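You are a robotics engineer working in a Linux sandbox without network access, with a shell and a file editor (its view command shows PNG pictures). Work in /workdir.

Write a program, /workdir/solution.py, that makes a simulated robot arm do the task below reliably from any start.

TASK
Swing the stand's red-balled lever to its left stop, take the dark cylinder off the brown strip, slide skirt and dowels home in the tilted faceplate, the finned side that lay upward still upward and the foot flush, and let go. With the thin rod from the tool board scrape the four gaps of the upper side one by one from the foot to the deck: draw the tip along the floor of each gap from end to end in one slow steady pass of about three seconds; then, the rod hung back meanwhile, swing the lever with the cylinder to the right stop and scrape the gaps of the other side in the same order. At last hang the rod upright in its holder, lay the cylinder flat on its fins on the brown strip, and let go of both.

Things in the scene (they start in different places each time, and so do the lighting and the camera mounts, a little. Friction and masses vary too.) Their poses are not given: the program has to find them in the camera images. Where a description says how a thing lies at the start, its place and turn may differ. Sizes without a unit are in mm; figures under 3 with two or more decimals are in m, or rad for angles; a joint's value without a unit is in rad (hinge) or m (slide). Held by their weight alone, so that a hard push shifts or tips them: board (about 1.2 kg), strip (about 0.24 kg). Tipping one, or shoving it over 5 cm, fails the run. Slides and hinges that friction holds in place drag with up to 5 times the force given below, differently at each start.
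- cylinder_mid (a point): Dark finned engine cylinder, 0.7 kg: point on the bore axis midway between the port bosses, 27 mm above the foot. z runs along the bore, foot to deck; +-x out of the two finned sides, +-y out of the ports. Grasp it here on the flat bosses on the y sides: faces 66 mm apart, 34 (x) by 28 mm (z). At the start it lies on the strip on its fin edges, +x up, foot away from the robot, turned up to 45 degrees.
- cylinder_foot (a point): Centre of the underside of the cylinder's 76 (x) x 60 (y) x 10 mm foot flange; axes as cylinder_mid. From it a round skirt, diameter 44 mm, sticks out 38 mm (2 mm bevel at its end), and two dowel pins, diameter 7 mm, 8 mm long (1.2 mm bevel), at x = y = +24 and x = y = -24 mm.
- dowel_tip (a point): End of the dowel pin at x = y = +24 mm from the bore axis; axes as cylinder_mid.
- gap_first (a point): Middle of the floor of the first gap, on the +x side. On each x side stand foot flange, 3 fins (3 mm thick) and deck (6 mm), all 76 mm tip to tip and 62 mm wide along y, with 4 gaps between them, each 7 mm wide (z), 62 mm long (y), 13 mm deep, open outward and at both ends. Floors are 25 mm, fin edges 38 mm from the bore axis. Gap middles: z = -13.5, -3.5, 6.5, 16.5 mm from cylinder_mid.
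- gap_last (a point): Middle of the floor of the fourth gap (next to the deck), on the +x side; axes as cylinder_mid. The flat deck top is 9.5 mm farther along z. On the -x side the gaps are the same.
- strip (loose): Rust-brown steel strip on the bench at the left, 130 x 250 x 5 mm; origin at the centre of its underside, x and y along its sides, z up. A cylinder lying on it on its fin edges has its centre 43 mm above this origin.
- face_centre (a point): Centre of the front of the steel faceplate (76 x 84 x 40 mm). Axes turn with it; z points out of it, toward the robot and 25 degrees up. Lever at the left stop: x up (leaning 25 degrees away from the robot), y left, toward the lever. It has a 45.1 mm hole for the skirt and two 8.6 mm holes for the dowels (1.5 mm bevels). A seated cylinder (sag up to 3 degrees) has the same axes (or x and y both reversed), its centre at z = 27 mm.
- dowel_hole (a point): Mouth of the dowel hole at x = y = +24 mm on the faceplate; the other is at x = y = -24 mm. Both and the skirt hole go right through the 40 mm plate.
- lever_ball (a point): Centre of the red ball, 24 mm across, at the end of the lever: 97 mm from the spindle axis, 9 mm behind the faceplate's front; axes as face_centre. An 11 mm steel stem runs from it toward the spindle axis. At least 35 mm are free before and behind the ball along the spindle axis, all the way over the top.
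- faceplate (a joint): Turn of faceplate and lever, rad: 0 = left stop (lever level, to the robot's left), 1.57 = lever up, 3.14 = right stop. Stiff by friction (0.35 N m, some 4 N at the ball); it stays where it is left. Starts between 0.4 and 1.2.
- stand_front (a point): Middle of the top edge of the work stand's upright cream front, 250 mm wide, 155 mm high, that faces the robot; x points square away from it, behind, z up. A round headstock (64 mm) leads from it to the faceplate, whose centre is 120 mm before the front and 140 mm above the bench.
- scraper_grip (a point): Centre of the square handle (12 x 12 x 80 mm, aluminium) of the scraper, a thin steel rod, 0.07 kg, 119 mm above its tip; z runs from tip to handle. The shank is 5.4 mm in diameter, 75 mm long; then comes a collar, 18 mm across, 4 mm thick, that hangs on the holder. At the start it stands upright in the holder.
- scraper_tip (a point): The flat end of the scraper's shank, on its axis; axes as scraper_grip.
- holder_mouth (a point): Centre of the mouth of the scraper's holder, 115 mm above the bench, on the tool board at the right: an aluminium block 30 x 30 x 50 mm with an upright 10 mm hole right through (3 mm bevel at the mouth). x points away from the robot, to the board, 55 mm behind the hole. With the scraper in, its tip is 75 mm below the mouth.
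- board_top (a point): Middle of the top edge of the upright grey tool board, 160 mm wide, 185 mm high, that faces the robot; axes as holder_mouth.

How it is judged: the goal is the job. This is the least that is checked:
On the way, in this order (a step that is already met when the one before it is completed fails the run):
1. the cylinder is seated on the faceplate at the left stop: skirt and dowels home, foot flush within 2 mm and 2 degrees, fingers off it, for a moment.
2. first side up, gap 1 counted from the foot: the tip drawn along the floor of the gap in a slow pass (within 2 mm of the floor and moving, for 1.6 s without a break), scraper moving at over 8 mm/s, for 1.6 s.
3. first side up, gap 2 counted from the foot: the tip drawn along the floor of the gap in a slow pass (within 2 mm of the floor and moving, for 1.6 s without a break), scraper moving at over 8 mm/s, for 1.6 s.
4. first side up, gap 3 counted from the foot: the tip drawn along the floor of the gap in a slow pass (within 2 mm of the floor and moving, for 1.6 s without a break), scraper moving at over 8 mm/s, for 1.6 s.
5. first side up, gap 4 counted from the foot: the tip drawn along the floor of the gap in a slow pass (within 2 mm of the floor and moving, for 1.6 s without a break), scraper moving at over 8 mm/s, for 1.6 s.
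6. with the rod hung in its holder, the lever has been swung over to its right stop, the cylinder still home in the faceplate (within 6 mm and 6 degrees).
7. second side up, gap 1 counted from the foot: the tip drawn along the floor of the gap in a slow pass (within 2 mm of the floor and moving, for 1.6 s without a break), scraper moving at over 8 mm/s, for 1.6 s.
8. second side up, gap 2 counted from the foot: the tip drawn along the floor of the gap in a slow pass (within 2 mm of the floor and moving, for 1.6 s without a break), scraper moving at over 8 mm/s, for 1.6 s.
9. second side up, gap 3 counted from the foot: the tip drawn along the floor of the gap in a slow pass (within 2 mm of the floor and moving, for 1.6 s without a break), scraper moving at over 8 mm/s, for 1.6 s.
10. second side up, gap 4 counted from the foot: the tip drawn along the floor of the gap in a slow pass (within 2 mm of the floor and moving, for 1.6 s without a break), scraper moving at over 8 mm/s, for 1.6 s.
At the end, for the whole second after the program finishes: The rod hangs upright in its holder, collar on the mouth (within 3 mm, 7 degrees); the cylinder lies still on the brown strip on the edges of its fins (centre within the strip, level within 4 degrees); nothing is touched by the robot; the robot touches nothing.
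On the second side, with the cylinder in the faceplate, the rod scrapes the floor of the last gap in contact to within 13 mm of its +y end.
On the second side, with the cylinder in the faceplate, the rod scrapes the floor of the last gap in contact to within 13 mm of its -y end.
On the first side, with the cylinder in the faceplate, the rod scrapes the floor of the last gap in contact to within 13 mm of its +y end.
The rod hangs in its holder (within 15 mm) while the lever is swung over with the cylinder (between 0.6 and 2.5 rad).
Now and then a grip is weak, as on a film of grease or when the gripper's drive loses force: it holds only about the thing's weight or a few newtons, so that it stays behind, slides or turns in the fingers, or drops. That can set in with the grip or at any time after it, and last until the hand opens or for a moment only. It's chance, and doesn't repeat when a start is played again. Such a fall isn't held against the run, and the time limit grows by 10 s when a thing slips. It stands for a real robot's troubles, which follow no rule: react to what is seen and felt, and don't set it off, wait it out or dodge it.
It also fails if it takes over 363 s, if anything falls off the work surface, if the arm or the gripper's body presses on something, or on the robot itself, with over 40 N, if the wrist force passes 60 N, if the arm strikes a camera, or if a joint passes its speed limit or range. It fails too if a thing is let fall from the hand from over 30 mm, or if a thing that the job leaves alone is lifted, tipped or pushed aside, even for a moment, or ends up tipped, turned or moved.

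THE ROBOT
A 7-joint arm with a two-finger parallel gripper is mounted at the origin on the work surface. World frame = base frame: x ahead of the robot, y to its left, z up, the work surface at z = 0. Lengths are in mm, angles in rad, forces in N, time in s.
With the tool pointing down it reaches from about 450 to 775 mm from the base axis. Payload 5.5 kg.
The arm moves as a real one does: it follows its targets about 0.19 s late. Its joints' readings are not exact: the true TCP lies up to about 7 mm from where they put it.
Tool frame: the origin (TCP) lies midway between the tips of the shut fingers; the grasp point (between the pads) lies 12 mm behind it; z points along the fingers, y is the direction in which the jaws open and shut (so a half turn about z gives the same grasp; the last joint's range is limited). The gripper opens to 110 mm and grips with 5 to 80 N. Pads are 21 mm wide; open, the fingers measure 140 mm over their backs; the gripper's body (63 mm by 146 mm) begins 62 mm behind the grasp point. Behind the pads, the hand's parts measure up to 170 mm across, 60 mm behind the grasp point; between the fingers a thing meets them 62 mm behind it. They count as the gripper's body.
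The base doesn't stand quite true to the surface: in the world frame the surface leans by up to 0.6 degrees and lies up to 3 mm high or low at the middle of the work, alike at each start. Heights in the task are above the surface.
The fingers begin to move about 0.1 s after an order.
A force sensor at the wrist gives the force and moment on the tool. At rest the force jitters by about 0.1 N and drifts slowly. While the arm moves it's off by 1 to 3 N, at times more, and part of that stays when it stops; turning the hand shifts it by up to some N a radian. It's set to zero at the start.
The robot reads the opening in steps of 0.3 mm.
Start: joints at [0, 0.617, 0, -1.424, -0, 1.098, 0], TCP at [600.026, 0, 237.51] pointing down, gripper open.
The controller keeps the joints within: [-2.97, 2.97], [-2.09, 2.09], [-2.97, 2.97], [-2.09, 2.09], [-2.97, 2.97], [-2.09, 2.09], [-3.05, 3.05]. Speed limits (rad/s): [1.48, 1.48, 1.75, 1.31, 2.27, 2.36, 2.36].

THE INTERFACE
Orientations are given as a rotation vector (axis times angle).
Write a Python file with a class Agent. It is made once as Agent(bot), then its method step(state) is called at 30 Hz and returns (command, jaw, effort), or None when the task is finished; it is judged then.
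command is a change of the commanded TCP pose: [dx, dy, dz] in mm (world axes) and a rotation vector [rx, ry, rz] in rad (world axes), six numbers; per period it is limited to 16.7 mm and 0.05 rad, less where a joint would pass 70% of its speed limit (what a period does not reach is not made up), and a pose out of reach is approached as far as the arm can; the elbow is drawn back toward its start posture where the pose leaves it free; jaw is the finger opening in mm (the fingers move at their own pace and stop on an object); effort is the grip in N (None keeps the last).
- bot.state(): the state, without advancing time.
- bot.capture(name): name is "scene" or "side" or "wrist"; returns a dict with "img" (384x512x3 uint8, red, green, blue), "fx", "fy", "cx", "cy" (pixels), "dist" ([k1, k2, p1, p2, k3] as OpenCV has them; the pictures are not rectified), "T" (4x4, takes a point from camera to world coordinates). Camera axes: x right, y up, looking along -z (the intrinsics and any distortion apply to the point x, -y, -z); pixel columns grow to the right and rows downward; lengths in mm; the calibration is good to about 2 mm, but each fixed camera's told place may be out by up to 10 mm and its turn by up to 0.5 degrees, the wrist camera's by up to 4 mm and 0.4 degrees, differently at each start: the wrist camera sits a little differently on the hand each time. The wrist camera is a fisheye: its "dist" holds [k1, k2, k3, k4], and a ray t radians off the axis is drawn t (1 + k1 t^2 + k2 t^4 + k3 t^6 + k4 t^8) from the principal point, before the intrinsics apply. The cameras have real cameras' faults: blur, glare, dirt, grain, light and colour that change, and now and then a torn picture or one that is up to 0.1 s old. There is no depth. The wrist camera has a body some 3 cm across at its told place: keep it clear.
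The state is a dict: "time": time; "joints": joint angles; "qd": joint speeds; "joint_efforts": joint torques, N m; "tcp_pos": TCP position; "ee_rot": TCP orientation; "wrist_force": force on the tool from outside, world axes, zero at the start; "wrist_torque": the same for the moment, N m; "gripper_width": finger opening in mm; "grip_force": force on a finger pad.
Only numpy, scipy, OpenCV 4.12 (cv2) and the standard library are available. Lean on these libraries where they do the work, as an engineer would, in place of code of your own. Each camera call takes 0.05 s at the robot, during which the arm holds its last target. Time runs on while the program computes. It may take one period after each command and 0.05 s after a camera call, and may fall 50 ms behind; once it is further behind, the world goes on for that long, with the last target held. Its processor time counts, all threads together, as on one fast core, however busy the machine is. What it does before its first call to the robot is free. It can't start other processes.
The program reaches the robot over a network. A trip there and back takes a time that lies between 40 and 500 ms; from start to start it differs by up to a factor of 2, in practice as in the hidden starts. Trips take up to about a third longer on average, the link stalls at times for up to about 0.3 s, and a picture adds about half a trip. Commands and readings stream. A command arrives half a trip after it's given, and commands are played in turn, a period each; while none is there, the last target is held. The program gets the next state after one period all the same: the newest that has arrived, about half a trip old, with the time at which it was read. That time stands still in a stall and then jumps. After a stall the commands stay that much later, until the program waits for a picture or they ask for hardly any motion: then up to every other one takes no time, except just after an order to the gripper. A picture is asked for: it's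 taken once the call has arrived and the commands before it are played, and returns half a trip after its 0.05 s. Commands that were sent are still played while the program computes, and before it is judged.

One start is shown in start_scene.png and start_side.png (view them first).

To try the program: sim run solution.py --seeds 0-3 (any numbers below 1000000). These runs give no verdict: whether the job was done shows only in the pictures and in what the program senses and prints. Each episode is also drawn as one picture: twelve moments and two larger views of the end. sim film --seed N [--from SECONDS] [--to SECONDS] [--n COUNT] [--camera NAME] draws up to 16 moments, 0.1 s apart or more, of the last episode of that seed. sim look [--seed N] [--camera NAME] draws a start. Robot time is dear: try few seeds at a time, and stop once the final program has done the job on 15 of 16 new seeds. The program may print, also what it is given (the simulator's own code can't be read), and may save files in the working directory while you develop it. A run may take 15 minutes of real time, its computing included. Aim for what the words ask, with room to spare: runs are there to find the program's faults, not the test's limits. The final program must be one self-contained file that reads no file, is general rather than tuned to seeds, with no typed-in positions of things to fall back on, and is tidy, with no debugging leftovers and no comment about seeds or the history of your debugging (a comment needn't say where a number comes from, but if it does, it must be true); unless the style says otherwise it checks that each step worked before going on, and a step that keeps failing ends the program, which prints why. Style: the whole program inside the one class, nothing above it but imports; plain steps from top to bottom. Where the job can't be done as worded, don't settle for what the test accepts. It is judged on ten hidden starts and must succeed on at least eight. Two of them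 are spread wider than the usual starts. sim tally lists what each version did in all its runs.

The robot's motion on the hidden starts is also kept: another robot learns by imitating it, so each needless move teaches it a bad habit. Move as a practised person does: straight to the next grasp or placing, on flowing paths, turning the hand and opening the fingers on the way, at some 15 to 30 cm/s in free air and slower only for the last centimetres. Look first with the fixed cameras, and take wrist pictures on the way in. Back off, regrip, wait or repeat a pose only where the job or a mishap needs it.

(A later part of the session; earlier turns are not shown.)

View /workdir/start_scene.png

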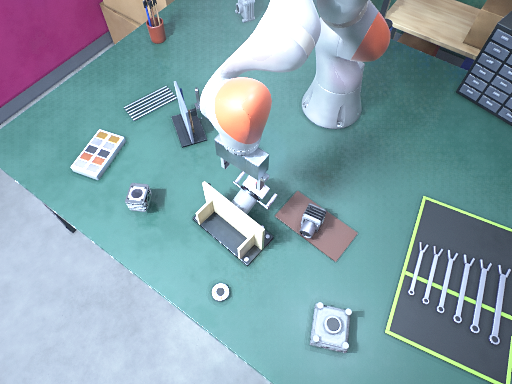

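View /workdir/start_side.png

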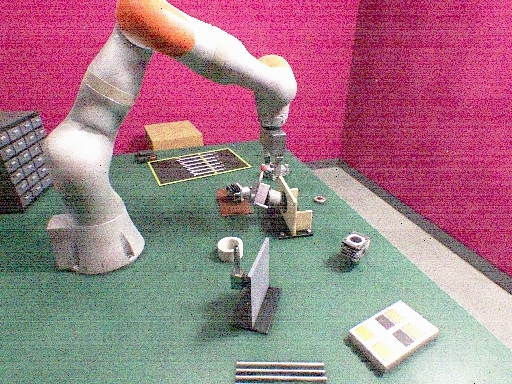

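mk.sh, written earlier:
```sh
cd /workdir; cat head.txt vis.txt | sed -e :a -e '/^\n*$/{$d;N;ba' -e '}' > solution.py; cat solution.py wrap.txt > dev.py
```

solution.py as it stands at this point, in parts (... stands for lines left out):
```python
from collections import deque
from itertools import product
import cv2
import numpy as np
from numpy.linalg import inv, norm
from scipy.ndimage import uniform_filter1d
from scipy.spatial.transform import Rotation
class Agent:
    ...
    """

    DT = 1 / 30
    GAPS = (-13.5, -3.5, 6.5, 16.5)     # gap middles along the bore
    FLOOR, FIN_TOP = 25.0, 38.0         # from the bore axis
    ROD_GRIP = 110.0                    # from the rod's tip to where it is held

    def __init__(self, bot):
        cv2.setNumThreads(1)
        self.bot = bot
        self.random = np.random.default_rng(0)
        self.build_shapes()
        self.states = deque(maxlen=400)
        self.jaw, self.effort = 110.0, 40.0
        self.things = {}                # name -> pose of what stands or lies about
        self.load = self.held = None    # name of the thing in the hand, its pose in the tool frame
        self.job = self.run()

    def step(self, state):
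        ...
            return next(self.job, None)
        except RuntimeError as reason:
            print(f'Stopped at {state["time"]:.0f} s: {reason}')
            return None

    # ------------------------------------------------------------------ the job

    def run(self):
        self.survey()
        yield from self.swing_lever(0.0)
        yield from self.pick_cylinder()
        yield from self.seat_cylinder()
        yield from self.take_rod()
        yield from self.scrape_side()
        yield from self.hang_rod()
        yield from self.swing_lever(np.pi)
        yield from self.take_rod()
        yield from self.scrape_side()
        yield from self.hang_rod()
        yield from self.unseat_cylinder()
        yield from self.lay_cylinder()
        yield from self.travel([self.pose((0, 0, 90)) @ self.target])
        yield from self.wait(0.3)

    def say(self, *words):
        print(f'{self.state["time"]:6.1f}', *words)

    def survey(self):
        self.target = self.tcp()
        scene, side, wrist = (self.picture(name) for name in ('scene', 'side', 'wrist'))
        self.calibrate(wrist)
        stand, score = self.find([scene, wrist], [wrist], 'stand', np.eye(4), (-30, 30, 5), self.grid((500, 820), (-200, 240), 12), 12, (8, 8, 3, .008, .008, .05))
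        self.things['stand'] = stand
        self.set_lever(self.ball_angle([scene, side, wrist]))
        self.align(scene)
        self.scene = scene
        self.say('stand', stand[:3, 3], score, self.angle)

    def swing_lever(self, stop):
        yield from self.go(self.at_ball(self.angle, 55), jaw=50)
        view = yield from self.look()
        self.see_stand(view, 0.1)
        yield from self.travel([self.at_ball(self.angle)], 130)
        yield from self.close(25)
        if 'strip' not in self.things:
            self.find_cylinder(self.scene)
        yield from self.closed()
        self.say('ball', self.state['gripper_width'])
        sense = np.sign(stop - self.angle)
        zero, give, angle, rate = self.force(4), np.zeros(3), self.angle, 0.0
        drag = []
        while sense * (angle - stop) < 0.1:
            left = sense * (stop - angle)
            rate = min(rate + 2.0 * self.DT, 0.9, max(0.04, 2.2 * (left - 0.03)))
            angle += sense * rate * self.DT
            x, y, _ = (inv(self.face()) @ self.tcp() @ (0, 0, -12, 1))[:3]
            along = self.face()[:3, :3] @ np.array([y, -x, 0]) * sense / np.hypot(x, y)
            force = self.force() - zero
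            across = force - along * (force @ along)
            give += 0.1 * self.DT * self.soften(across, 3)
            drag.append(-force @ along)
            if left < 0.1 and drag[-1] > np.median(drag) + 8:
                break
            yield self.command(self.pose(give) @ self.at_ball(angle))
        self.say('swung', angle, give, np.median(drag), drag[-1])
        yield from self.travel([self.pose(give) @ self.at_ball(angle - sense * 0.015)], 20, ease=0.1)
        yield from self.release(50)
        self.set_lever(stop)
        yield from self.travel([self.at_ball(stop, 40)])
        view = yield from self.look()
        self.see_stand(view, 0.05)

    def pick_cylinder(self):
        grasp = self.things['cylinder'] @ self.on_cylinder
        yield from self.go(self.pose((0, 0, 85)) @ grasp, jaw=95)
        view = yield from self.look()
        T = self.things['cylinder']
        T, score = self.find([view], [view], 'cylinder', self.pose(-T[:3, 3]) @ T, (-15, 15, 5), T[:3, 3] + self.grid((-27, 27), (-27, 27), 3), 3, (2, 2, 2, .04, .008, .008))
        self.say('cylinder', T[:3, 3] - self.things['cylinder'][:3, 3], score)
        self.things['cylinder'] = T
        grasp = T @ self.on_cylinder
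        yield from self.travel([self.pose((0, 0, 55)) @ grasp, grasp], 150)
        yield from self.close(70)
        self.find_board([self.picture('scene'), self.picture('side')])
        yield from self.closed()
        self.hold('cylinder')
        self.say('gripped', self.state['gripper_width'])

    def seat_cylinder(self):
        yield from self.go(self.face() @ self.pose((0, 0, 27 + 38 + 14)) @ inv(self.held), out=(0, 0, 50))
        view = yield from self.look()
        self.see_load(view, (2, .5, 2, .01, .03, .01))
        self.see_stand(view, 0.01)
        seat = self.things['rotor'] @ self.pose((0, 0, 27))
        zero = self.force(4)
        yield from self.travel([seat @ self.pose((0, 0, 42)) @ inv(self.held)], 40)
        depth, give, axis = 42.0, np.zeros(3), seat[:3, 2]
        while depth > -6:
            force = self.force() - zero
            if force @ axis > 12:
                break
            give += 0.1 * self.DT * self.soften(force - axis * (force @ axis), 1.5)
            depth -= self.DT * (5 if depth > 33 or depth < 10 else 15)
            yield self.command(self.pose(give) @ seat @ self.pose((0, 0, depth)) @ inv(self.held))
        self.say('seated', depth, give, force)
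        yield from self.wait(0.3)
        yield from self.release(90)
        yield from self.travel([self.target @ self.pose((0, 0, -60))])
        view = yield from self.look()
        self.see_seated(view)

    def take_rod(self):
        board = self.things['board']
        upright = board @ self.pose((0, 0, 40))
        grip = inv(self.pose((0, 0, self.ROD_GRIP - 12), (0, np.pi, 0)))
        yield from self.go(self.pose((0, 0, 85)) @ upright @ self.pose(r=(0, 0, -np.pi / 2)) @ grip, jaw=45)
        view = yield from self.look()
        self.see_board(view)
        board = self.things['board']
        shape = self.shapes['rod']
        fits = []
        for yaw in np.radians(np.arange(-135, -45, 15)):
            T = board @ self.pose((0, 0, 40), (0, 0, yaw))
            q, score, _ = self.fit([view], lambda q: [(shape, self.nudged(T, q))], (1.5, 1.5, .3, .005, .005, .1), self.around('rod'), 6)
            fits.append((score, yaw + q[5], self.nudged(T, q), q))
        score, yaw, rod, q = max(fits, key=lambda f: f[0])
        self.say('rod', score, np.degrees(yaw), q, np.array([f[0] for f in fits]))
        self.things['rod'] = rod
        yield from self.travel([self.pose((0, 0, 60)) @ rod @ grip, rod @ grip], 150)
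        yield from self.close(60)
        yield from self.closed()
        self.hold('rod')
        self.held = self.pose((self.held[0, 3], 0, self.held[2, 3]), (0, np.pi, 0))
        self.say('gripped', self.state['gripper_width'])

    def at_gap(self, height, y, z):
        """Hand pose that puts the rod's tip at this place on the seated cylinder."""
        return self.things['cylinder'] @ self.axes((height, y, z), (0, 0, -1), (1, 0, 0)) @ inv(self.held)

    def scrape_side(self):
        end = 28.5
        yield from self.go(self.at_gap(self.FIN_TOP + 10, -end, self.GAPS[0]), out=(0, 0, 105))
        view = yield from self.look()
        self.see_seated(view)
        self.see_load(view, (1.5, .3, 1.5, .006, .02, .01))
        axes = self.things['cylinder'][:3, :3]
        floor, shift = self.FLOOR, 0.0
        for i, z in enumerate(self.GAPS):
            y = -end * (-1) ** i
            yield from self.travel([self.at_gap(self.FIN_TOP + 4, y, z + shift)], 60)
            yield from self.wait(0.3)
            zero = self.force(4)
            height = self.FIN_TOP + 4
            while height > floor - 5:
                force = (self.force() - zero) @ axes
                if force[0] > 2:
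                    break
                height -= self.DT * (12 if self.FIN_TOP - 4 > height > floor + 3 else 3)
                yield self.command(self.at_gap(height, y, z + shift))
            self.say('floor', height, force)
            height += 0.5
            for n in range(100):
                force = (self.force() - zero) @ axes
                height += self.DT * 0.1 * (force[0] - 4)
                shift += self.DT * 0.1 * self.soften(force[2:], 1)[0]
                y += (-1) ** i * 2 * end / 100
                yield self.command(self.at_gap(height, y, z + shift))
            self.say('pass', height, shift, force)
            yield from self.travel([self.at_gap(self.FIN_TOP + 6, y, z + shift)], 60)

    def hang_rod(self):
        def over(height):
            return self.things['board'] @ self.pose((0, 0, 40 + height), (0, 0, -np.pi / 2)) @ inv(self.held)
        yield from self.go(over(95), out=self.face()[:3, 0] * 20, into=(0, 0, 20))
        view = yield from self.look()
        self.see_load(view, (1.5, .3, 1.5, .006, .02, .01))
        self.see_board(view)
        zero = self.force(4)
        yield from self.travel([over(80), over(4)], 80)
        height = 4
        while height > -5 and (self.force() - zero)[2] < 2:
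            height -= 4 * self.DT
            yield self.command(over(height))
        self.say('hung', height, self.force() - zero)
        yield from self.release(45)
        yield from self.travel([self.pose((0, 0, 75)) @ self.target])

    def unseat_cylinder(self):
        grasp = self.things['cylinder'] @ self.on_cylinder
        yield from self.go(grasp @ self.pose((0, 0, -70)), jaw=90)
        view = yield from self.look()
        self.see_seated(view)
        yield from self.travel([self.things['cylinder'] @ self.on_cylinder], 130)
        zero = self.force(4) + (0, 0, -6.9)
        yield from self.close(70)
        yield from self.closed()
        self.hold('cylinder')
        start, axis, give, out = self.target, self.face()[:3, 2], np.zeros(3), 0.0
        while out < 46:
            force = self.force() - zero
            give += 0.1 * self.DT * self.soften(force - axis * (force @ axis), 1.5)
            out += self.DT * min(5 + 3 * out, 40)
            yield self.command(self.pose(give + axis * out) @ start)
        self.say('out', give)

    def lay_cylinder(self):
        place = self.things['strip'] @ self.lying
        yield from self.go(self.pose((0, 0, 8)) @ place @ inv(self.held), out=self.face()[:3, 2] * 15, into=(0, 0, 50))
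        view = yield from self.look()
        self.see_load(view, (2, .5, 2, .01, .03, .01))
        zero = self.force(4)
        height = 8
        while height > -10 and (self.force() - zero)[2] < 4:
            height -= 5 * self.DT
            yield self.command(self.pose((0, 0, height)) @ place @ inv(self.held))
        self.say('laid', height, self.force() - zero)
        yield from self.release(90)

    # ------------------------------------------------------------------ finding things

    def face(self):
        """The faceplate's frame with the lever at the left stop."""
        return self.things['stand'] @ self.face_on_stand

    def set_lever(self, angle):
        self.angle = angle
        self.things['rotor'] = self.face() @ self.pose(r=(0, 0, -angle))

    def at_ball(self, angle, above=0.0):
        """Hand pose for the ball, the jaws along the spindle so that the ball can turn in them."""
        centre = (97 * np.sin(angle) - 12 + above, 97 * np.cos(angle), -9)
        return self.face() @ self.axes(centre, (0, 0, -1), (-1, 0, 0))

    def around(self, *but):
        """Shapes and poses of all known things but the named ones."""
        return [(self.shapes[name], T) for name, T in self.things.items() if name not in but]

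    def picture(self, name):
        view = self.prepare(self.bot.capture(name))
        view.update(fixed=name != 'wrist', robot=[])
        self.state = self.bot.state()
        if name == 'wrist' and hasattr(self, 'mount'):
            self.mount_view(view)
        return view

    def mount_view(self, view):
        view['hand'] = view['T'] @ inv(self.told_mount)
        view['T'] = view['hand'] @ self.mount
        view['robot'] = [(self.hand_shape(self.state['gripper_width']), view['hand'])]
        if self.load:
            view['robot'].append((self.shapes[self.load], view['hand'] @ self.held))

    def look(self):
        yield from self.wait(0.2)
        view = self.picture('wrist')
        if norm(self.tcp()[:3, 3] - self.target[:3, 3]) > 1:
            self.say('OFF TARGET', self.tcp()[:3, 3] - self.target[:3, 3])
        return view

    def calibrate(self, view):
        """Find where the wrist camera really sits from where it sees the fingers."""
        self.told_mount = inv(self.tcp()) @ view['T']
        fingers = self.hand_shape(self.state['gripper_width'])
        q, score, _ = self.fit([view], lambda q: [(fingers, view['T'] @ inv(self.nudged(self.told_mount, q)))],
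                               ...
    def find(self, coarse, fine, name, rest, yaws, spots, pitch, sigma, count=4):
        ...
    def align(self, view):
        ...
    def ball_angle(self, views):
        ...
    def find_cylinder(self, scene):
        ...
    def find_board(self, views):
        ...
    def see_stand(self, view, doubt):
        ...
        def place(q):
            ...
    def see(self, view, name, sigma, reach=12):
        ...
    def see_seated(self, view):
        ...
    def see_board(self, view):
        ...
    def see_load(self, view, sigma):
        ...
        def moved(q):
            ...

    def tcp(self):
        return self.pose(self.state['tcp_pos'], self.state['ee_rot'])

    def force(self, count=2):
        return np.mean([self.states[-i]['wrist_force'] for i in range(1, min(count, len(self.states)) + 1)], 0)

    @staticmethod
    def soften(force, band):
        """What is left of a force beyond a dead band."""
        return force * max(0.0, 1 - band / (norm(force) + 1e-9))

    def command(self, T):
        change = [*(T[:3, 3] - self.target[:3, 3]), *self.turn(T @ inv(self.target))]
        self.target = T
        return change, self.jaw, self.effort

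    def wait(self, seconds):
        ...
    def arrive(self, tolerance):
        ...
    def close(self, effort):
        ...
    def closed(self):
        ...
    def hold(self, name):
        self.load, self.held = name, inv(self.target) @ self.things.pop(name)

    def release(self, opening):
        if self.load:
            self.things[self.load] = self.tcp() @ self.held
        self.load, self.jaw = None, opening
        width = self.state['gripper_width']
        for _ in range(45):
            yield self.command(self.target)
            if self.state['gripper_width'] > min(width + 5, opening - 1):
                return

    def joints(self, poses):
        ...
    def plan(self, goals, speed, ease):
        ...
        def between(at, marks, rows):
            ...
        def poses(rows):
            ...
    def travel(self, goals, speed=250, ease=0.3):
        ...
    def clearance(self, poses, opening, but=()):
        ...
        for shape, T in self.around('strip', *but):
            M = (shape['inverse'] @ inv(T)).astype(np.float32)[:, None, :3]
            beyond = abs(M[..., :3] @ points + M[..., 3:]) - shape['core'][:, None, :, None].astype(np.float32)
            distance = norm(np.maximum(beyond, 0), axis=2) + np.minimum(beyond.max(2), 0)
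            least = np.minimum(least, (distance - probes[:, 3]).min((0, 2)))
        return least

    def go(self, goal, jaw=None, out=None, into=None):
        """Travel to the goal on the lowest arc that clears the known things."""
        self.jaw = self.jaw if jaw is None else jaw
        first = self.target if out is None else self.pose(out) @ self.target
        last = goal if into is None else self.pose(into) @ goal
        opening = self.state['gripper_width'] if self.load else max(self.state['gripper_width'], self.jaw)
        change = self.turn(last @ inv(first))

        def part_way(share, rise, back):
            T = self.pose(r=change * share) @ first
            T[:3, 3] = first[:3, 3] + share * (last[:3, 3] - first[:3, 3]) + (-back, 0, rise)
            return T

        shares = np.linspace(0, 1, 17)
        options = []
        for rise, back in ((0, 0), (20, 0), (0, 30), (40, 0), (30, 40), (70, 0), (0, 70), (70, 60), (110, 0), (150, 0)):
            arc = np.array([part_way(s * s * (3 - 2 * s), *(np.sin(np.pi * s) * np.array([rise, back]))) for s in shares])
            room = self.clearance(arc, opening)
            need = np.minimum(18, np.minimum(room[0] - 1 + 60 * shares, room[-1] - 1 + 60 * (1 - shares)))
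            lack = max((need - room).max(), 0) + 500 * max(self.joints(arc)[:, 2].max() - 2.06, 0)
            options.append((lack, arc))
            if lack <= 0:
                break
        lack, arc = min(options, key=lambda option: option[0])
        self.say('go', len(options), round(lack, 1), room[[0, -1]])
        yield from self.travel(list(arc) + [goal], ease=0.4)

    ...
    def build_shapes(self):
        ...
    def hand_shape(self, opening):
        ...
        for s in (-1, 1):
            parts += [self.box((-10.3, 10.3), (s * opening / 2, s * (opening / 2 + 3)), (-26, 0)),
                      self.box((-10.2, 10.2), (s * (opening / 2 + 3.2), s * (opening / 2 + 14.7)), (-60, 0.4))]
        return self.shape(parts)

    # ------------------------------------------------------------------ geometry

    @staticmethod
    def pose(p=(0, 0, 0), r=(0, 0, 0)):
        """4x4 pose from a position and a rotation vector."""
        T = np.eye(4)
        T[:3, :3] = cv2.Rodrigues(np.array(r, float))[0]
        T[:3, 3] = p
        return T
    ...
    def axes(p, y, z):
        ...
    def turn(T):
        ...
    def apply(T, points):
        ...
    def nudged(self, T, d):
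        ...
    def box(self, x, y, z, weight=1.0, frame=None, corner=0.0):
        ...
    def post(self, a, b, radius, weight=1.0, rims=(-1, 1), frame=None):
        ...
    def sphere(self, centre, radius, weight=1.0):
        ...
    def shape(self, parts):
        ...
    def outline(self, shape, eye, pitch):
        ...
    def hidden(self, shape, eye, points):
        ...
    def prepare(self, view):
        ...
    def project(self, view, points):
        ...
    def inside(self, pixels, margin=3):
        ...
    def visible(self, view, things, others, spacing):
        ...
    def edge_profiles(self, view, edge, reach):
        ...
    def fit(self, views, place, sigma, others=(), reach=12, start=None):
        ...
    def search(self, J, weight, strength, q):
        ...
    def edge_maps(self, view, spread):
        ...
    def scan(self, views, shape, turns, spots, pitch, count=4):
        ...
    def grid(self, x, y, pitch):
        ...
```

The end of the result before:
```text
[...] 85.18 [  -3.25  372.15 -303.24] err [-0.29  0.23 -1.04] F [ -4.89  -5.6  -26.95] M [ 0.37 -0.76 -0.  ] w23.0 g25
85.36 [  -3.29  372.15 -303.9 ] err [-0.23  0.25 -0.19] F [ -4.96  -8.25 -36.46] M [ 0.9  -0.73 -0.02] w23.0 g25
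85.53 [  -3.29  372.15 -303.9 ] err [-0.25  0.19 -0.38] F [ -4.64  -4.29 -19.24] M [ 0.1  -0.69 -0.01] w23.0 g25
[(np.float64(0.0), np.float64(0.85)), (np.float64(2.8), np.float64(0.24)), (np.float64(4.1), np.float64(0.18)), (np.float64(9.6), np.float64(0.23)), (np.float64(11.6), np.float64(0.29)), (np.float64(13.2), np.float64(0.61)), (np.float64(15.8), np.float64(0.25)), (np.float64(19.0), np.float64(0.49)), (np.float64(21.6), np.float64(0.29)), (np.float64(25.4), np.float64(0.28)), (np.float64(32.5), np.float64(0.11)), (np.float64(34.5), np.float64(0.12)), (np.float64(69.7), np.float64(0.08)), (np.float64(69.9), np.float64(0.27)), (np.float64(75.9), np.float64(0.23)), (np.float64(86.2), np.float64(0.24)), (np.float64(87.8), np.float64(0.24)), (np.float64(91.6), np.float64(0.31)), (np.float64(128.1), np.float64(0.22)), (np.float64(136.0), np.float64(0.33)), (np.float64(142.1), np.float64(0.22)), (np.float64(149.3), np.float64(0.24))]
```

```bash
cd /workdir; python3 - <<'E'
s=open('head.txt').read()
a=s.index("    def run(self):");b=s.index("    def say(")
s=s[:a]+'''    def run(self):
        self.survey()
        yield from self.persist(self.swing_lever, 0.0)
        yield from self.persist(self.mount_cylinder)
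        yield from self.scrape_side()
        yield from self.persist(self.swing_lever, np.pi)
        yield from self.scrape_side()
        yield from self.persist(self.put_cylinder_away)
        yield from self.travel([self.pose((0, 0, 80)) @ self.target])
        yield from self.wait(0.2)

    def persist(self, step, *args):
        """Do a step, again after a mishap, and give up if it keeps failing."""
        for _ in range(5):
            try:
                return (yield from step(*args))
            except self.Mishap as mishap:
                self.say('MISHAP', step.__name__, mishap)
                reason = mishap
                if step.__name__ != 'swing_lever':
                    yield from self.wait(1)
                    for name in ('wrist', 'scene', 'side'):
                        self.picture(name)
                    break
        raise RuntimeError(f'{step.__name__} keeps failing: {reason}')

    def require(self, condition, complaint):
        if not condition:
            raise self.Mishap(complaint)

'''+s[b:]
s=s.replace("    def __init__(self, bot):","""    class Mishap(Exception):
        \"\"\"A step went wrong and may be tried again.\"\"\"

    def __init__(self, bot):""")
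a=s.index("    def swing_lever(");b=s.index("    # ------------------------------------------------------------------ finding things")
s=s[:a]+'''    def swing_lever(self, stop):
        yield from self.go(self.at_ball(self.angle, 55), jaw=50)
        view = yield from self.look()
        self.see_stand(view, 0.1)
        yield from self.travel([self.at_ball(self.angle, 12), self.at_ball(self.angle)], (150, 70))
        yield from self.close(50)
        if 'strip' not in self.things:
            self.find_cylinder(self.scene)
        yield from self.closed()
        sense = np.sign(stop - self.angle + (stop - 1) * 0.2)
        zero, give, angle, rate = self.force(3), np.zeros(3), self.angle, 0.0
        drag, felt = [], False
        while sense * (angle - stop) < 0.1 and self.state['gripper_width'] > 21 and not felt:
            left = sense * (stop - angle)
            rate = min(rate + 2.0 * self.DT, 0.9, 0.035 + np.sqrt(2.4 * max(left - 0.025, 0)))
            angle += sense * rate * self.DT
            x, y, _ = (inv(self.face()) @ self.tcp() @ (0, 0, -12, 1))[:3]
            along = self.face()[:3, :3] @ np.array([y, -x, 0]) * sense / np.hypot(x, y)
            force = self.force() - zero
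            give += 0.12 * self.DT * self.soften(force - along * (force @ along), 3)
            drag.append(-force @ along)
            felt = left < 0.03 and len(drag) > 12 and drag[-1] > np.median(drag[-12:-4]) + 4 or norm(force) > 40
            yield self.command(self.pose(give) @ self.at_ball(angle))
        self.say('swung', angle, give, np.median(drag), drag[-1], self.state['gripper_width'])
        yield self.command(self.pose(give) @ self.at_ball(angle - sense * 0.008))
        yield from self.release(50)
        self.exit = self.face()[:3, 0] * 35
        done = felt and abs(angle - stop) < 0.1
        self.set_lever(stop if done else np.arctan2(x, y) % (2 * np.pi))
        self.require(done, 'the lever did not reach its stop')

    def mount_cylinder(self):
        yield from self.pick_cylinder()
        yield from self.seat_cylinder()

    def pick_cylinder(self):
        grasp = self.things['cylinder'] @ self.on_cylinder
        yield from self.go(self.pose((0, 0, 85)) @ grasp, jaw=95)
        view = yield from self.look()
        T = self.things['cylinder']
        T, score = self.find([view], [view], 'cylinder', self.pose(-T[:3, 3]) @ T, (-15, 15, 5), T[:3, 3] + self.grid((-27, 27), (-27, 27), 3), 3, (2, 2, 2, .04, .008, .008))
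        self.say('cylinder', T[:3, 3] - self.things['cylinder'][:3, 3], score)
        self.things['cylinder'] = T
        self.see(view, 'strip', (5, 5, 2, .004, .004, .02))
        grasp = T @ self.on_cylinder
        yield from self.travel([self.pose((0, 0, height)) @ grasp for height in (55, 12, 0)], (150, 150, 70))
        yield from self.close(80)
        self.find_board([self.picture('scene'), self.picture('side')])
        yield from self.closed()
        self.hold('cylinder')
        self.exit = (0, 0, 40)

    def seat_cylinder(self):
        yield from self.go(self.face() @ self.pose((0, 0, 27 + 38 + 14)) @ inv(self.held))
        view = yield from self.look()
        self.see_load(view, (2, .5, 2, .01, .03, .01))
        self.see_stand(view, 0.01)
        seat = self.things['rotor'] @ self.pose((0, 0, 27))
        zero, twist = self.force(3), self.torque(3)
        yield from self.travel([seat @ self.pose((0, 0, 41)) @ inv(self.held)], 50, 0.15)
        depth, give, firm = 41.0, np.zeros(3), 0
        for _ in range(300):
            force = (self.force() - zero) @ seat[:3, :3]
            lever = (inv(seat) @ self.tcp() @ self.held @ (0, 0, -64, 1) - inv(seat) @ self.tcp() @ (0, 0, -199, 1))[:3]
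            moment = (self.torque() - twist) @ seat[:3, :3] - np.cross(lever, force)
            aside = force * (1, 1, 0)
            if depth > 31:
                aside += self.soften(np.array([moment[1], -moment[0], 0]) / 22, 1.5) * (force[2] > 1.5)
            give += 0.17 * self.DT * self.soften(aside, 1.0)
            firm = firm + 1 if force[2] > 9 and depth < 2.5 else 0
            if firm > 3 or depth < -5:
                break
            top = 5 if depth > 33.5 else min(25, 5 + 4 * max(depth - 9, 0))
            depth -= self.DT * top * np.clip(1.2 - force[2] / (12 if depth < 31 else 6), -0.3, 1)
            yield self.command(seat @ self.pose(give + (0, 0, depth)) @ inv(self.held))
        self.say('seated', depth, give, force)
        view = self.picture('wrist')
        self.see_load(view, (2, .5, 2, .01, .03, .01))
        self.see_stand(view, 0.01)
        gap = (inv(self.face()) @ view['hand'] @ self.held)[:3, 3] - (0, 0, 27)
        self.say('gap', gap)
        self.require(gap[2] < 2, 'the cylinder is not home')
        yield from self.release(90)
        self.exit = self.face()[:3, 0] * 60

    def take_rod(self):
        grip = inv(self.pose((0, 0, self.ROD_GRIP - 12), (0, np.pi, 0)))
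        yield from self.go(self.in_holder(85) @ grip, jaw=40)
        view = yield from self.look()
        self.see_board(view)
        shape = self.shapes['rod']
        fits = []
        for yaw in np.radians(np.arange(-45, 45, 15)):
            T = self.in_holder(0) @ self.pose(r=(0, 0, yaw))
            q, score, _ = self.fit([view], lambda q: [(shape, self.nudged(T, q))], (1.5, 1.5, .3, .005, .005, .1), self.around('rod'), 6)
            fits.append((score, yaw + q[5], self.nudged(T, q), q))
        score, yaw, rod, q = max(fits, key=lambda f: f[0])
        self.say('rod', score, np.degrees(yaw), q, np.array([f[0] for f in fits]))
        self.things['rod'] = rod
        yield from self.travel([self.pose((0, 0, height)) @ rod @ grip for height in (60, 12, 0)], (150, 150, 70))
        yield from self.close(70)
        yield from self.closed()
        self.hold('rod')
        self.exit = self.things['board'][:3, 2] * 110

    def in_holder(self, height):
        """Pose of the rod in or above its holder, turned as it is held for scraping."""
        board = self.things['board']
        return self.axes(self.apply(board, (0, 0, 40 + height)), -self.face()[:3, 2], board[:3, 2])

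    def at_gap(self, height, y, z):
        """Hand pose that puts the rod's tip at this place on the seated cylinder."""
        return self.things['cylinder'] @ self.axes((height, y, z), (0, 0, -1), (1, 0, 0)) @ inv(self.held)

    def scrape_side(self):
        self.gaps_done = 0
        yield from self.persist(self.scrape_gaps)
        yield from self.persist(self.hang_rod)

    def scrape_gaps(self):
        end, outside = 29.0, 38.0
        yield from self.take_rod()
        yield from self.go(self.at_gap(self.FIN_TOP + 8, -outside - 3, self.GAPS[0]), into=self.face()[:3, 0] * 10)
        view = yield from self.look()
        self.see_seated(view)
        self.see_load(view, (1.5, .3, 1.5, .006, .02, .01))
        axes = self.things['cylinder'][:3, :3]
        floor, shift, margin, path = self.FLOOR, 0.0, 2.5, []
        for i, z in enumerate(self.GAPS):
            sense = (-1) ** i
            yield from self.travel(path + [self.at_gap(floor + margin + 1, -sense * outside, z + shift)], 45, 0.2)
            height, y, zero = floor + margin + 1, -sense * outside, self.force(4)
            while sense * y < -end:
                force = (self.force() - zero) @ axes
                shift += self.DT * 0.4 * self.soften(force[2:], 1)[0]
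                y += sense * self.DT * 18
                height -= self.DT * 2
                yield self.command(self.at_gap(height, y, z + shift))
            while height > floor - 4:
                force = (self.force() - zero) @ axes
                if force[0] > 1.5:
                    break
                height -= self.DT * 2
                yield self.command(self.at_gap(height, y, z + shift))
            self.say('floor', height, force)
            height += 0.35
            log = []
            for n in range(98):
                force = (self.force() - zero) @ axes
                height += self.DT * 0.1 * (force[0] - 4)
                shift += self.DT * 0.4 * self.soften(force[2:], 1)[0]
                y += sense * 2 * end / 98
                log.append(force)
                yield self.command(self.at_gap(height, y, z + shift))
            self.say('pass', height, shift, np.array(log)[::10, 0].round(1), np.array(log)[::10, 2].round(1), np.mean(log, 0))
            view, held = self.picture('wrist'), self.held
            self.see_load(view, (1.5, .3, 1.5, .006, .02, .01))
            self.say('tip moved', (inv(held) @ self.held)[:3, 3])
            self.held = held
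            floor, margin = height + 0.15, 0.7
            path = [self.at_gap(floor + 2, sense * outside, z + shift)]
        self.exit = self.face()[:3, 0] * 35

    def hang_rod(self):
        def over(height):
            return self.in_holder(height) @ inv(self.held)
        yield from self.go(over(92), into=(0, 0, 20))
        view = yield from self.look()
        self.see_load(view, (1.5, .3, 1.5, .006, .02, .01))
        self.see_board(view)
        yield from self.travel([over(80), over(65), over(2.5)], (60, 60, 110))
        yield from self.arrive(1.5)
        height, zero = 2.5, self.force(4)
        while height > -5 and (self.force() - zero)[2] < 1.5:
            height -= 3 * self.DT
            yield self.command(over(height))
        self.say('hung', height, self.force() - zero)
        yield self.command(over(height + 0.7))
        yield from self.release(40)
        self.exit = (0, 0, 75)

    def put_cylinder_away(self):
        yield from self.unseat_cylinder()
        yield from self.lay_cylinder()

    def unseat_cylinder(self):
        grasp = self.things['cylinder'] @ self.on_cylinder
        yield from self.go(grasp @ self.pose((0, 0, -75)), jaw=90)
        view = yield from self.look()
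        self.see_seated(view)
        grasp = self.things['cylinder'] @ self.on_cylinder
        yield from self.travel([grasp @ self.pose((0, 0, -back)) for back in (55, 12, 0)], (150, 150, 70))
        yield from self.close(80)
        zero = self.force(2) + (0, 0, -7.5)
        yield from self.closed()
        self.hold('cylinder')
        start, axis, give, out = self.target, self.face()[:3, 2], np.zeros(3), 0.0
        while out < 42:
            force = self.force() - zero
            give += 0.17 * self.DT * self.soften(force - axis * (force @ axis), 1.5)
            out += self.DT * min(8 + 4 * out, 50)
            yield self.command(self.pose(give + axis * out) @ start)
        self.say('out', give)
        self.exit = axis * 20

    def lay_cylinder(self):
        place = self.things['strip'] @ self.lying
        yield from self.go(self.pose((0, 0, 10)) @ place @ inv(self.held), into=(0, 0, 40))
        view = yield from self.look()
        self.see_load(view, (2, .5, 2, .01, .03, .01))
        zero = self.force(3)
        yield from self.travel([self.pose((0, 0, 3)) @ place @ inv(self.held)], 30, 0.1)
        height = 3
        while height > -10 and (self.force() - zero)[2] < 3:
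            height -= 4 * self.DT
            yield self.command(self.pose((0, 0, height)) @ place @ inv(self.held))
        self.say('laid', height, self.force() - zero)
        yield self.command(self.pose((0, 0, 0.8)) @ self.target)
        yield from self.release(90)

'''+s[b:]
s=s.replace("def go(self, goal, jaw=None, out=None, into=None):","def go(self, goal, jaw=None, into=None):")
s=s.replace("        first = self.target if out is None else self.pose(out) @ self.target\n","        first, self.exit = self.pose(self.exit) @ self.target, (0, 0, 0)\n")
s=s.replace("        self.job = self.run()","        self.exit = (0, 0, 0)           # the way out of where the hand is, taken before the next move\n        self.job = self.run()")
s=s.replace("    @staticmethod\n    def soften","""    def torque(self, count=2):
        return 1000 * np.mean([self.states[-i]['wrist_torque'] for i in range(1, count + 1)], 0)

    @staticmethod
    def soften""")
s=s.replace("""        self.load, self.held = name, inv(self.target) @ self.things.pop(name)
""","""        self.load, self.held = name, inv(self.target) @ self.things.pop(name)
        self.width = self.state['gripper_width']
        axis = self.held[:3, 2] * (1, 0, 1)
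        self.say('gripped', self.width, self.state['grip_force'], self.held[:3, 3])
        self.held = self.axes(self.held[:3, 3] * (1, 0, 1) - axis * 0, (0, np.sign(self.held[1, 1]), 0), axis)
""")
s=s.replace("""        change = [*(T[:3, 3]""","""        if self.load:
            self.require(self.state['gripper_width'] > self.width - 6, f'the {self.load} is lost')
        change = [*(T[:3, 3]""")
s=s.replace("""                    yield from self.wait(1)
""","""                    self.load = None
                    yield from self.wait(1)
""")
open('head.txt','w').write(s)
E
sh mk.sh; time sim run dev.py --seeds 0-2
```

```text
seed 0: ran (22.07 s, 0.69 s of it while the program computed)
  peaks (forces smoothed over 0.04 s; joint_speed as a share of its limit): {'wrist_N': 37.77, 'joint_speed': 0.52}
  printed:
    tag 1041105
       0.5 stand [586.478  43.008  -1.387] 0.667 1.12
       0.5 go 1 0 [62.424 53.605]
       3.0 see stand [ 2.196 -0.799  0.015  0.003 -0.004 -0.001 -0.045] 0.66 [0.524 0.252 0.182 0.002 0.002 0.003 0.008] 1.075
       4.1 strip [427.195 335.34   -0.001] 0.643 [417.838 330.322  42.946] 0.505
       6.9 swung -0.005 [ 0.55  -0.364 -0.277] 7.961 13.621 22.62
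       7.1 go 1 0 [31.127 39.599]
       9.8 cylinder [-0.549 -4.187  0.459] 0.818
       9.8 see strip [ 2.359 -2.803  0.95   0.    -0.     0.011] 0.73 [0.16  0.663 0.831 0.004 0.004 0.002]
      11.5 board [ 457.8   -177.258   -0.394] 0.622 [ -98.228 -235.934   -0.948]
      11.8 gripped 65.772 79.968 [  2.   0. -13.]
      11.8 go 3 0 [90.262 14.25 ]
      13.9 see load [-0.256 -0.168 -2.198 -0.002  0.01  -0.001] 0.71 [0.29  0.228 0.5   0.007 0.008 0.005]
      13.9 see stand [-1.229  0.993  0.279  0.001 -0.005  0.002 -0.003] 0.62 [0.332 0.193 0.082 0.003 0.002 0.004 0.009] -0.003
      18.9 seated -0.077 [ 0.383 -0.135  0.   ] [10.275 -2.22  15.964]
      19.1 see load [ 0.689 -0.072  1.742  0.002 -0.015  0.003] 0.49 [0.26  0.319 0.633 0.008 0.008 0.007]
      19.1 see stand [ 0.518 -0.191 -0.904 -0.002 -0.001  0.001 -0.003] 0.44 [0.321 0.194 0.093 0.002 0.002 0.004 0.007] -0.006
      19.1 gap [-2.199 -0.188  3.316]
      19.1 MISHAP mount_cylinder the cylinder is not home
    Stopped at 20 s: mount_cylinder keeps failing: the cylinder is not home
seed 1: stopped at 21.91 s: the force at the wrist passed 60 N (21.91 s, 0.63 s of it while the program computed)
  peaks (forces smoothed over 0.04 s; joint_speed as a share of its limit): {'wrist_N': 65.13, 'joint_speed': 0.51}
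  printed:
    tag 1045688
       0.7 stand [615.29  -43.567  -0.312] 0.729 0.36
       0.7 go 1 0 [82.346 29.741]
       3.0 see stand [ 0.834  0.475  0.07  -0.002 -0.002 -0.003  0.255] 0.72 [0.369 0.238 0.15  0.002 0.002 0.003 0.013] 0.615
       4.0 strip [565.539 347.155   0.   ] 0.679 [530.569 367.87   43.037] 0.705
       7.8 swung -0.057 [-0.173  1.73   0.363] 10.225 16.472 22.62
       8.2 go 1 0 [31.56  39.599]
      10.5 cylinder [-4.084  3.34   2.521] 0.802
      10.5 see strip [ 3.267  1.726  3.042  0.002 -0.     0.009] 0.87 [0.191 0.364 0.461 0.004 0.004 0.002]
      12.4 board [ 533.304 -333.14    -2.182] 0.722 [-126.805 -273.664   -0.806]
      12.7 gripped 65.772 79.905 [  2.  -0. -13.]
      12.7 go 7 0 [213.506  14.25 ]
      15.8 see load [-0.049 -0.208 -1.716 -0.003  0.017 -0.   ] 0.75 [0.264 0.215 0.475 0.007 0.008 0.005]
      15.8 see stand [ 0.221  0.405  0.423 -0.001 -0.007 -0.003  0.003] 0.79 [0.306 0.167 0.078 0.002 0.002 0.004 0.007] 0.003
      20.9 seated -0.157 [-0.558  0.308  0.   ] [ 7.784 -2.005 16.301]
      21.1 see load [-0.739  0.026 -0.542 -0.    -0.013 -0.   ] 0.42 [0.274 0.376 0.694 0.008 0.008 0.007]
      21.1 see stand [ 0.034 -0.273 -0.737  0.005  0.008  0.002  0.003] 0.52 [0.238 0.152 0.09  0.002 0.002 0.004 0.006] 0.006
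      21.1 gap [-0.67   0.589  1.519]
      21.4 go 4 0 [12.224 40.948]
seed 2: ran (27.44 s, 0.62 s of it while the program computed)
  peaks (forces smoothed over 0.04 s; joint_speed as a share of its limit): {'wrist_N': 30.44, 'joint_speed': 0.52}
  printed:
    tag 1059157
       0.6 stand [589.93   24.895  -1.229] 0.703 0.82
       0.6 go 1 0 [71.85  53.191]
       3.0 see stand [ 1.936 -0.12   1.175 -0.    -0.008 -0.006  0.059] 0.72 [0.423 0.244 0.16  0.002 0.002 0.003 0.009] 0.879
       4.1 strip [374.549 247.474  -0.   ] 0.688 [382.109 317.56   43.027] 0.637
       7.3 swung -0.028 [-0.105  0.546  0.4  ] 12.651 18.119 22.62
       7.6 go 1 0 [31.914 39.599]
       9.8 cylinder [-8.7   0.63  1.82] 0.817
       9.8 see strip [-0.693  1.049  1.528 -0.    -0.001  0.011] 0.81 [0.184 0.408 0.565 0.004 0.004 0.002]
      11.5 board [ 564.107 -204.739   -1.13 ] 0.802 [   1.261 -231.418   -2.516]
      11.8 gripped 65.772 79.928 [  2.   0. -13.]
      11.8 go 3 0 [119.177  14.25 ]
      13.9 see load [-1.096 -0.124 -1.264 -0.001 -0.014 -0.001] 0.58 [0.209 0.22  0.643 0.007 0.007 0.005]
      13.9 see stand [-1.009  0.288 -0.667  0.001 -0.005 -0.003  0.01 ] 0.72 [0.337 0.163 0.084 0.002 0.002 0.004 0.007] 0.01
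      24.2 seated 36.582 [-6.099  1.215  0.   ] [ 0.949  1.135 10.47 ]
      24.5 see load [ 1.392  0.056  0.845 -0.001  0.01  -0.001] 0.38 [0.394 0.237 0.819 0.008 0.011 0.006]
      24.5 see stand [ 1.06   0.548 -0.561  0.002 -0.    -0.    -0.003] 0.51 [0.271 0.171 0.154 0.003 0.004 0.004 0.007] 0.007
      24.5 gap [-8.185  0.896 39.098]
      24.5 MISHAP mount_cylinder the cylinder is not home
    Stopped at 26 s: mount_cylinder keeps failing: the cylinder is not home
seed 0 drawn, picture: /workdir/pics/film_32_0.png
seed 1 drawn, picture: /workdir/pics/film_32_1.png
seed 2 drawn, picture: /workdir/pics/film_32_2.png
3 run

real	0m23.004s
user	0m0.029s
sys	0m0.004s
```

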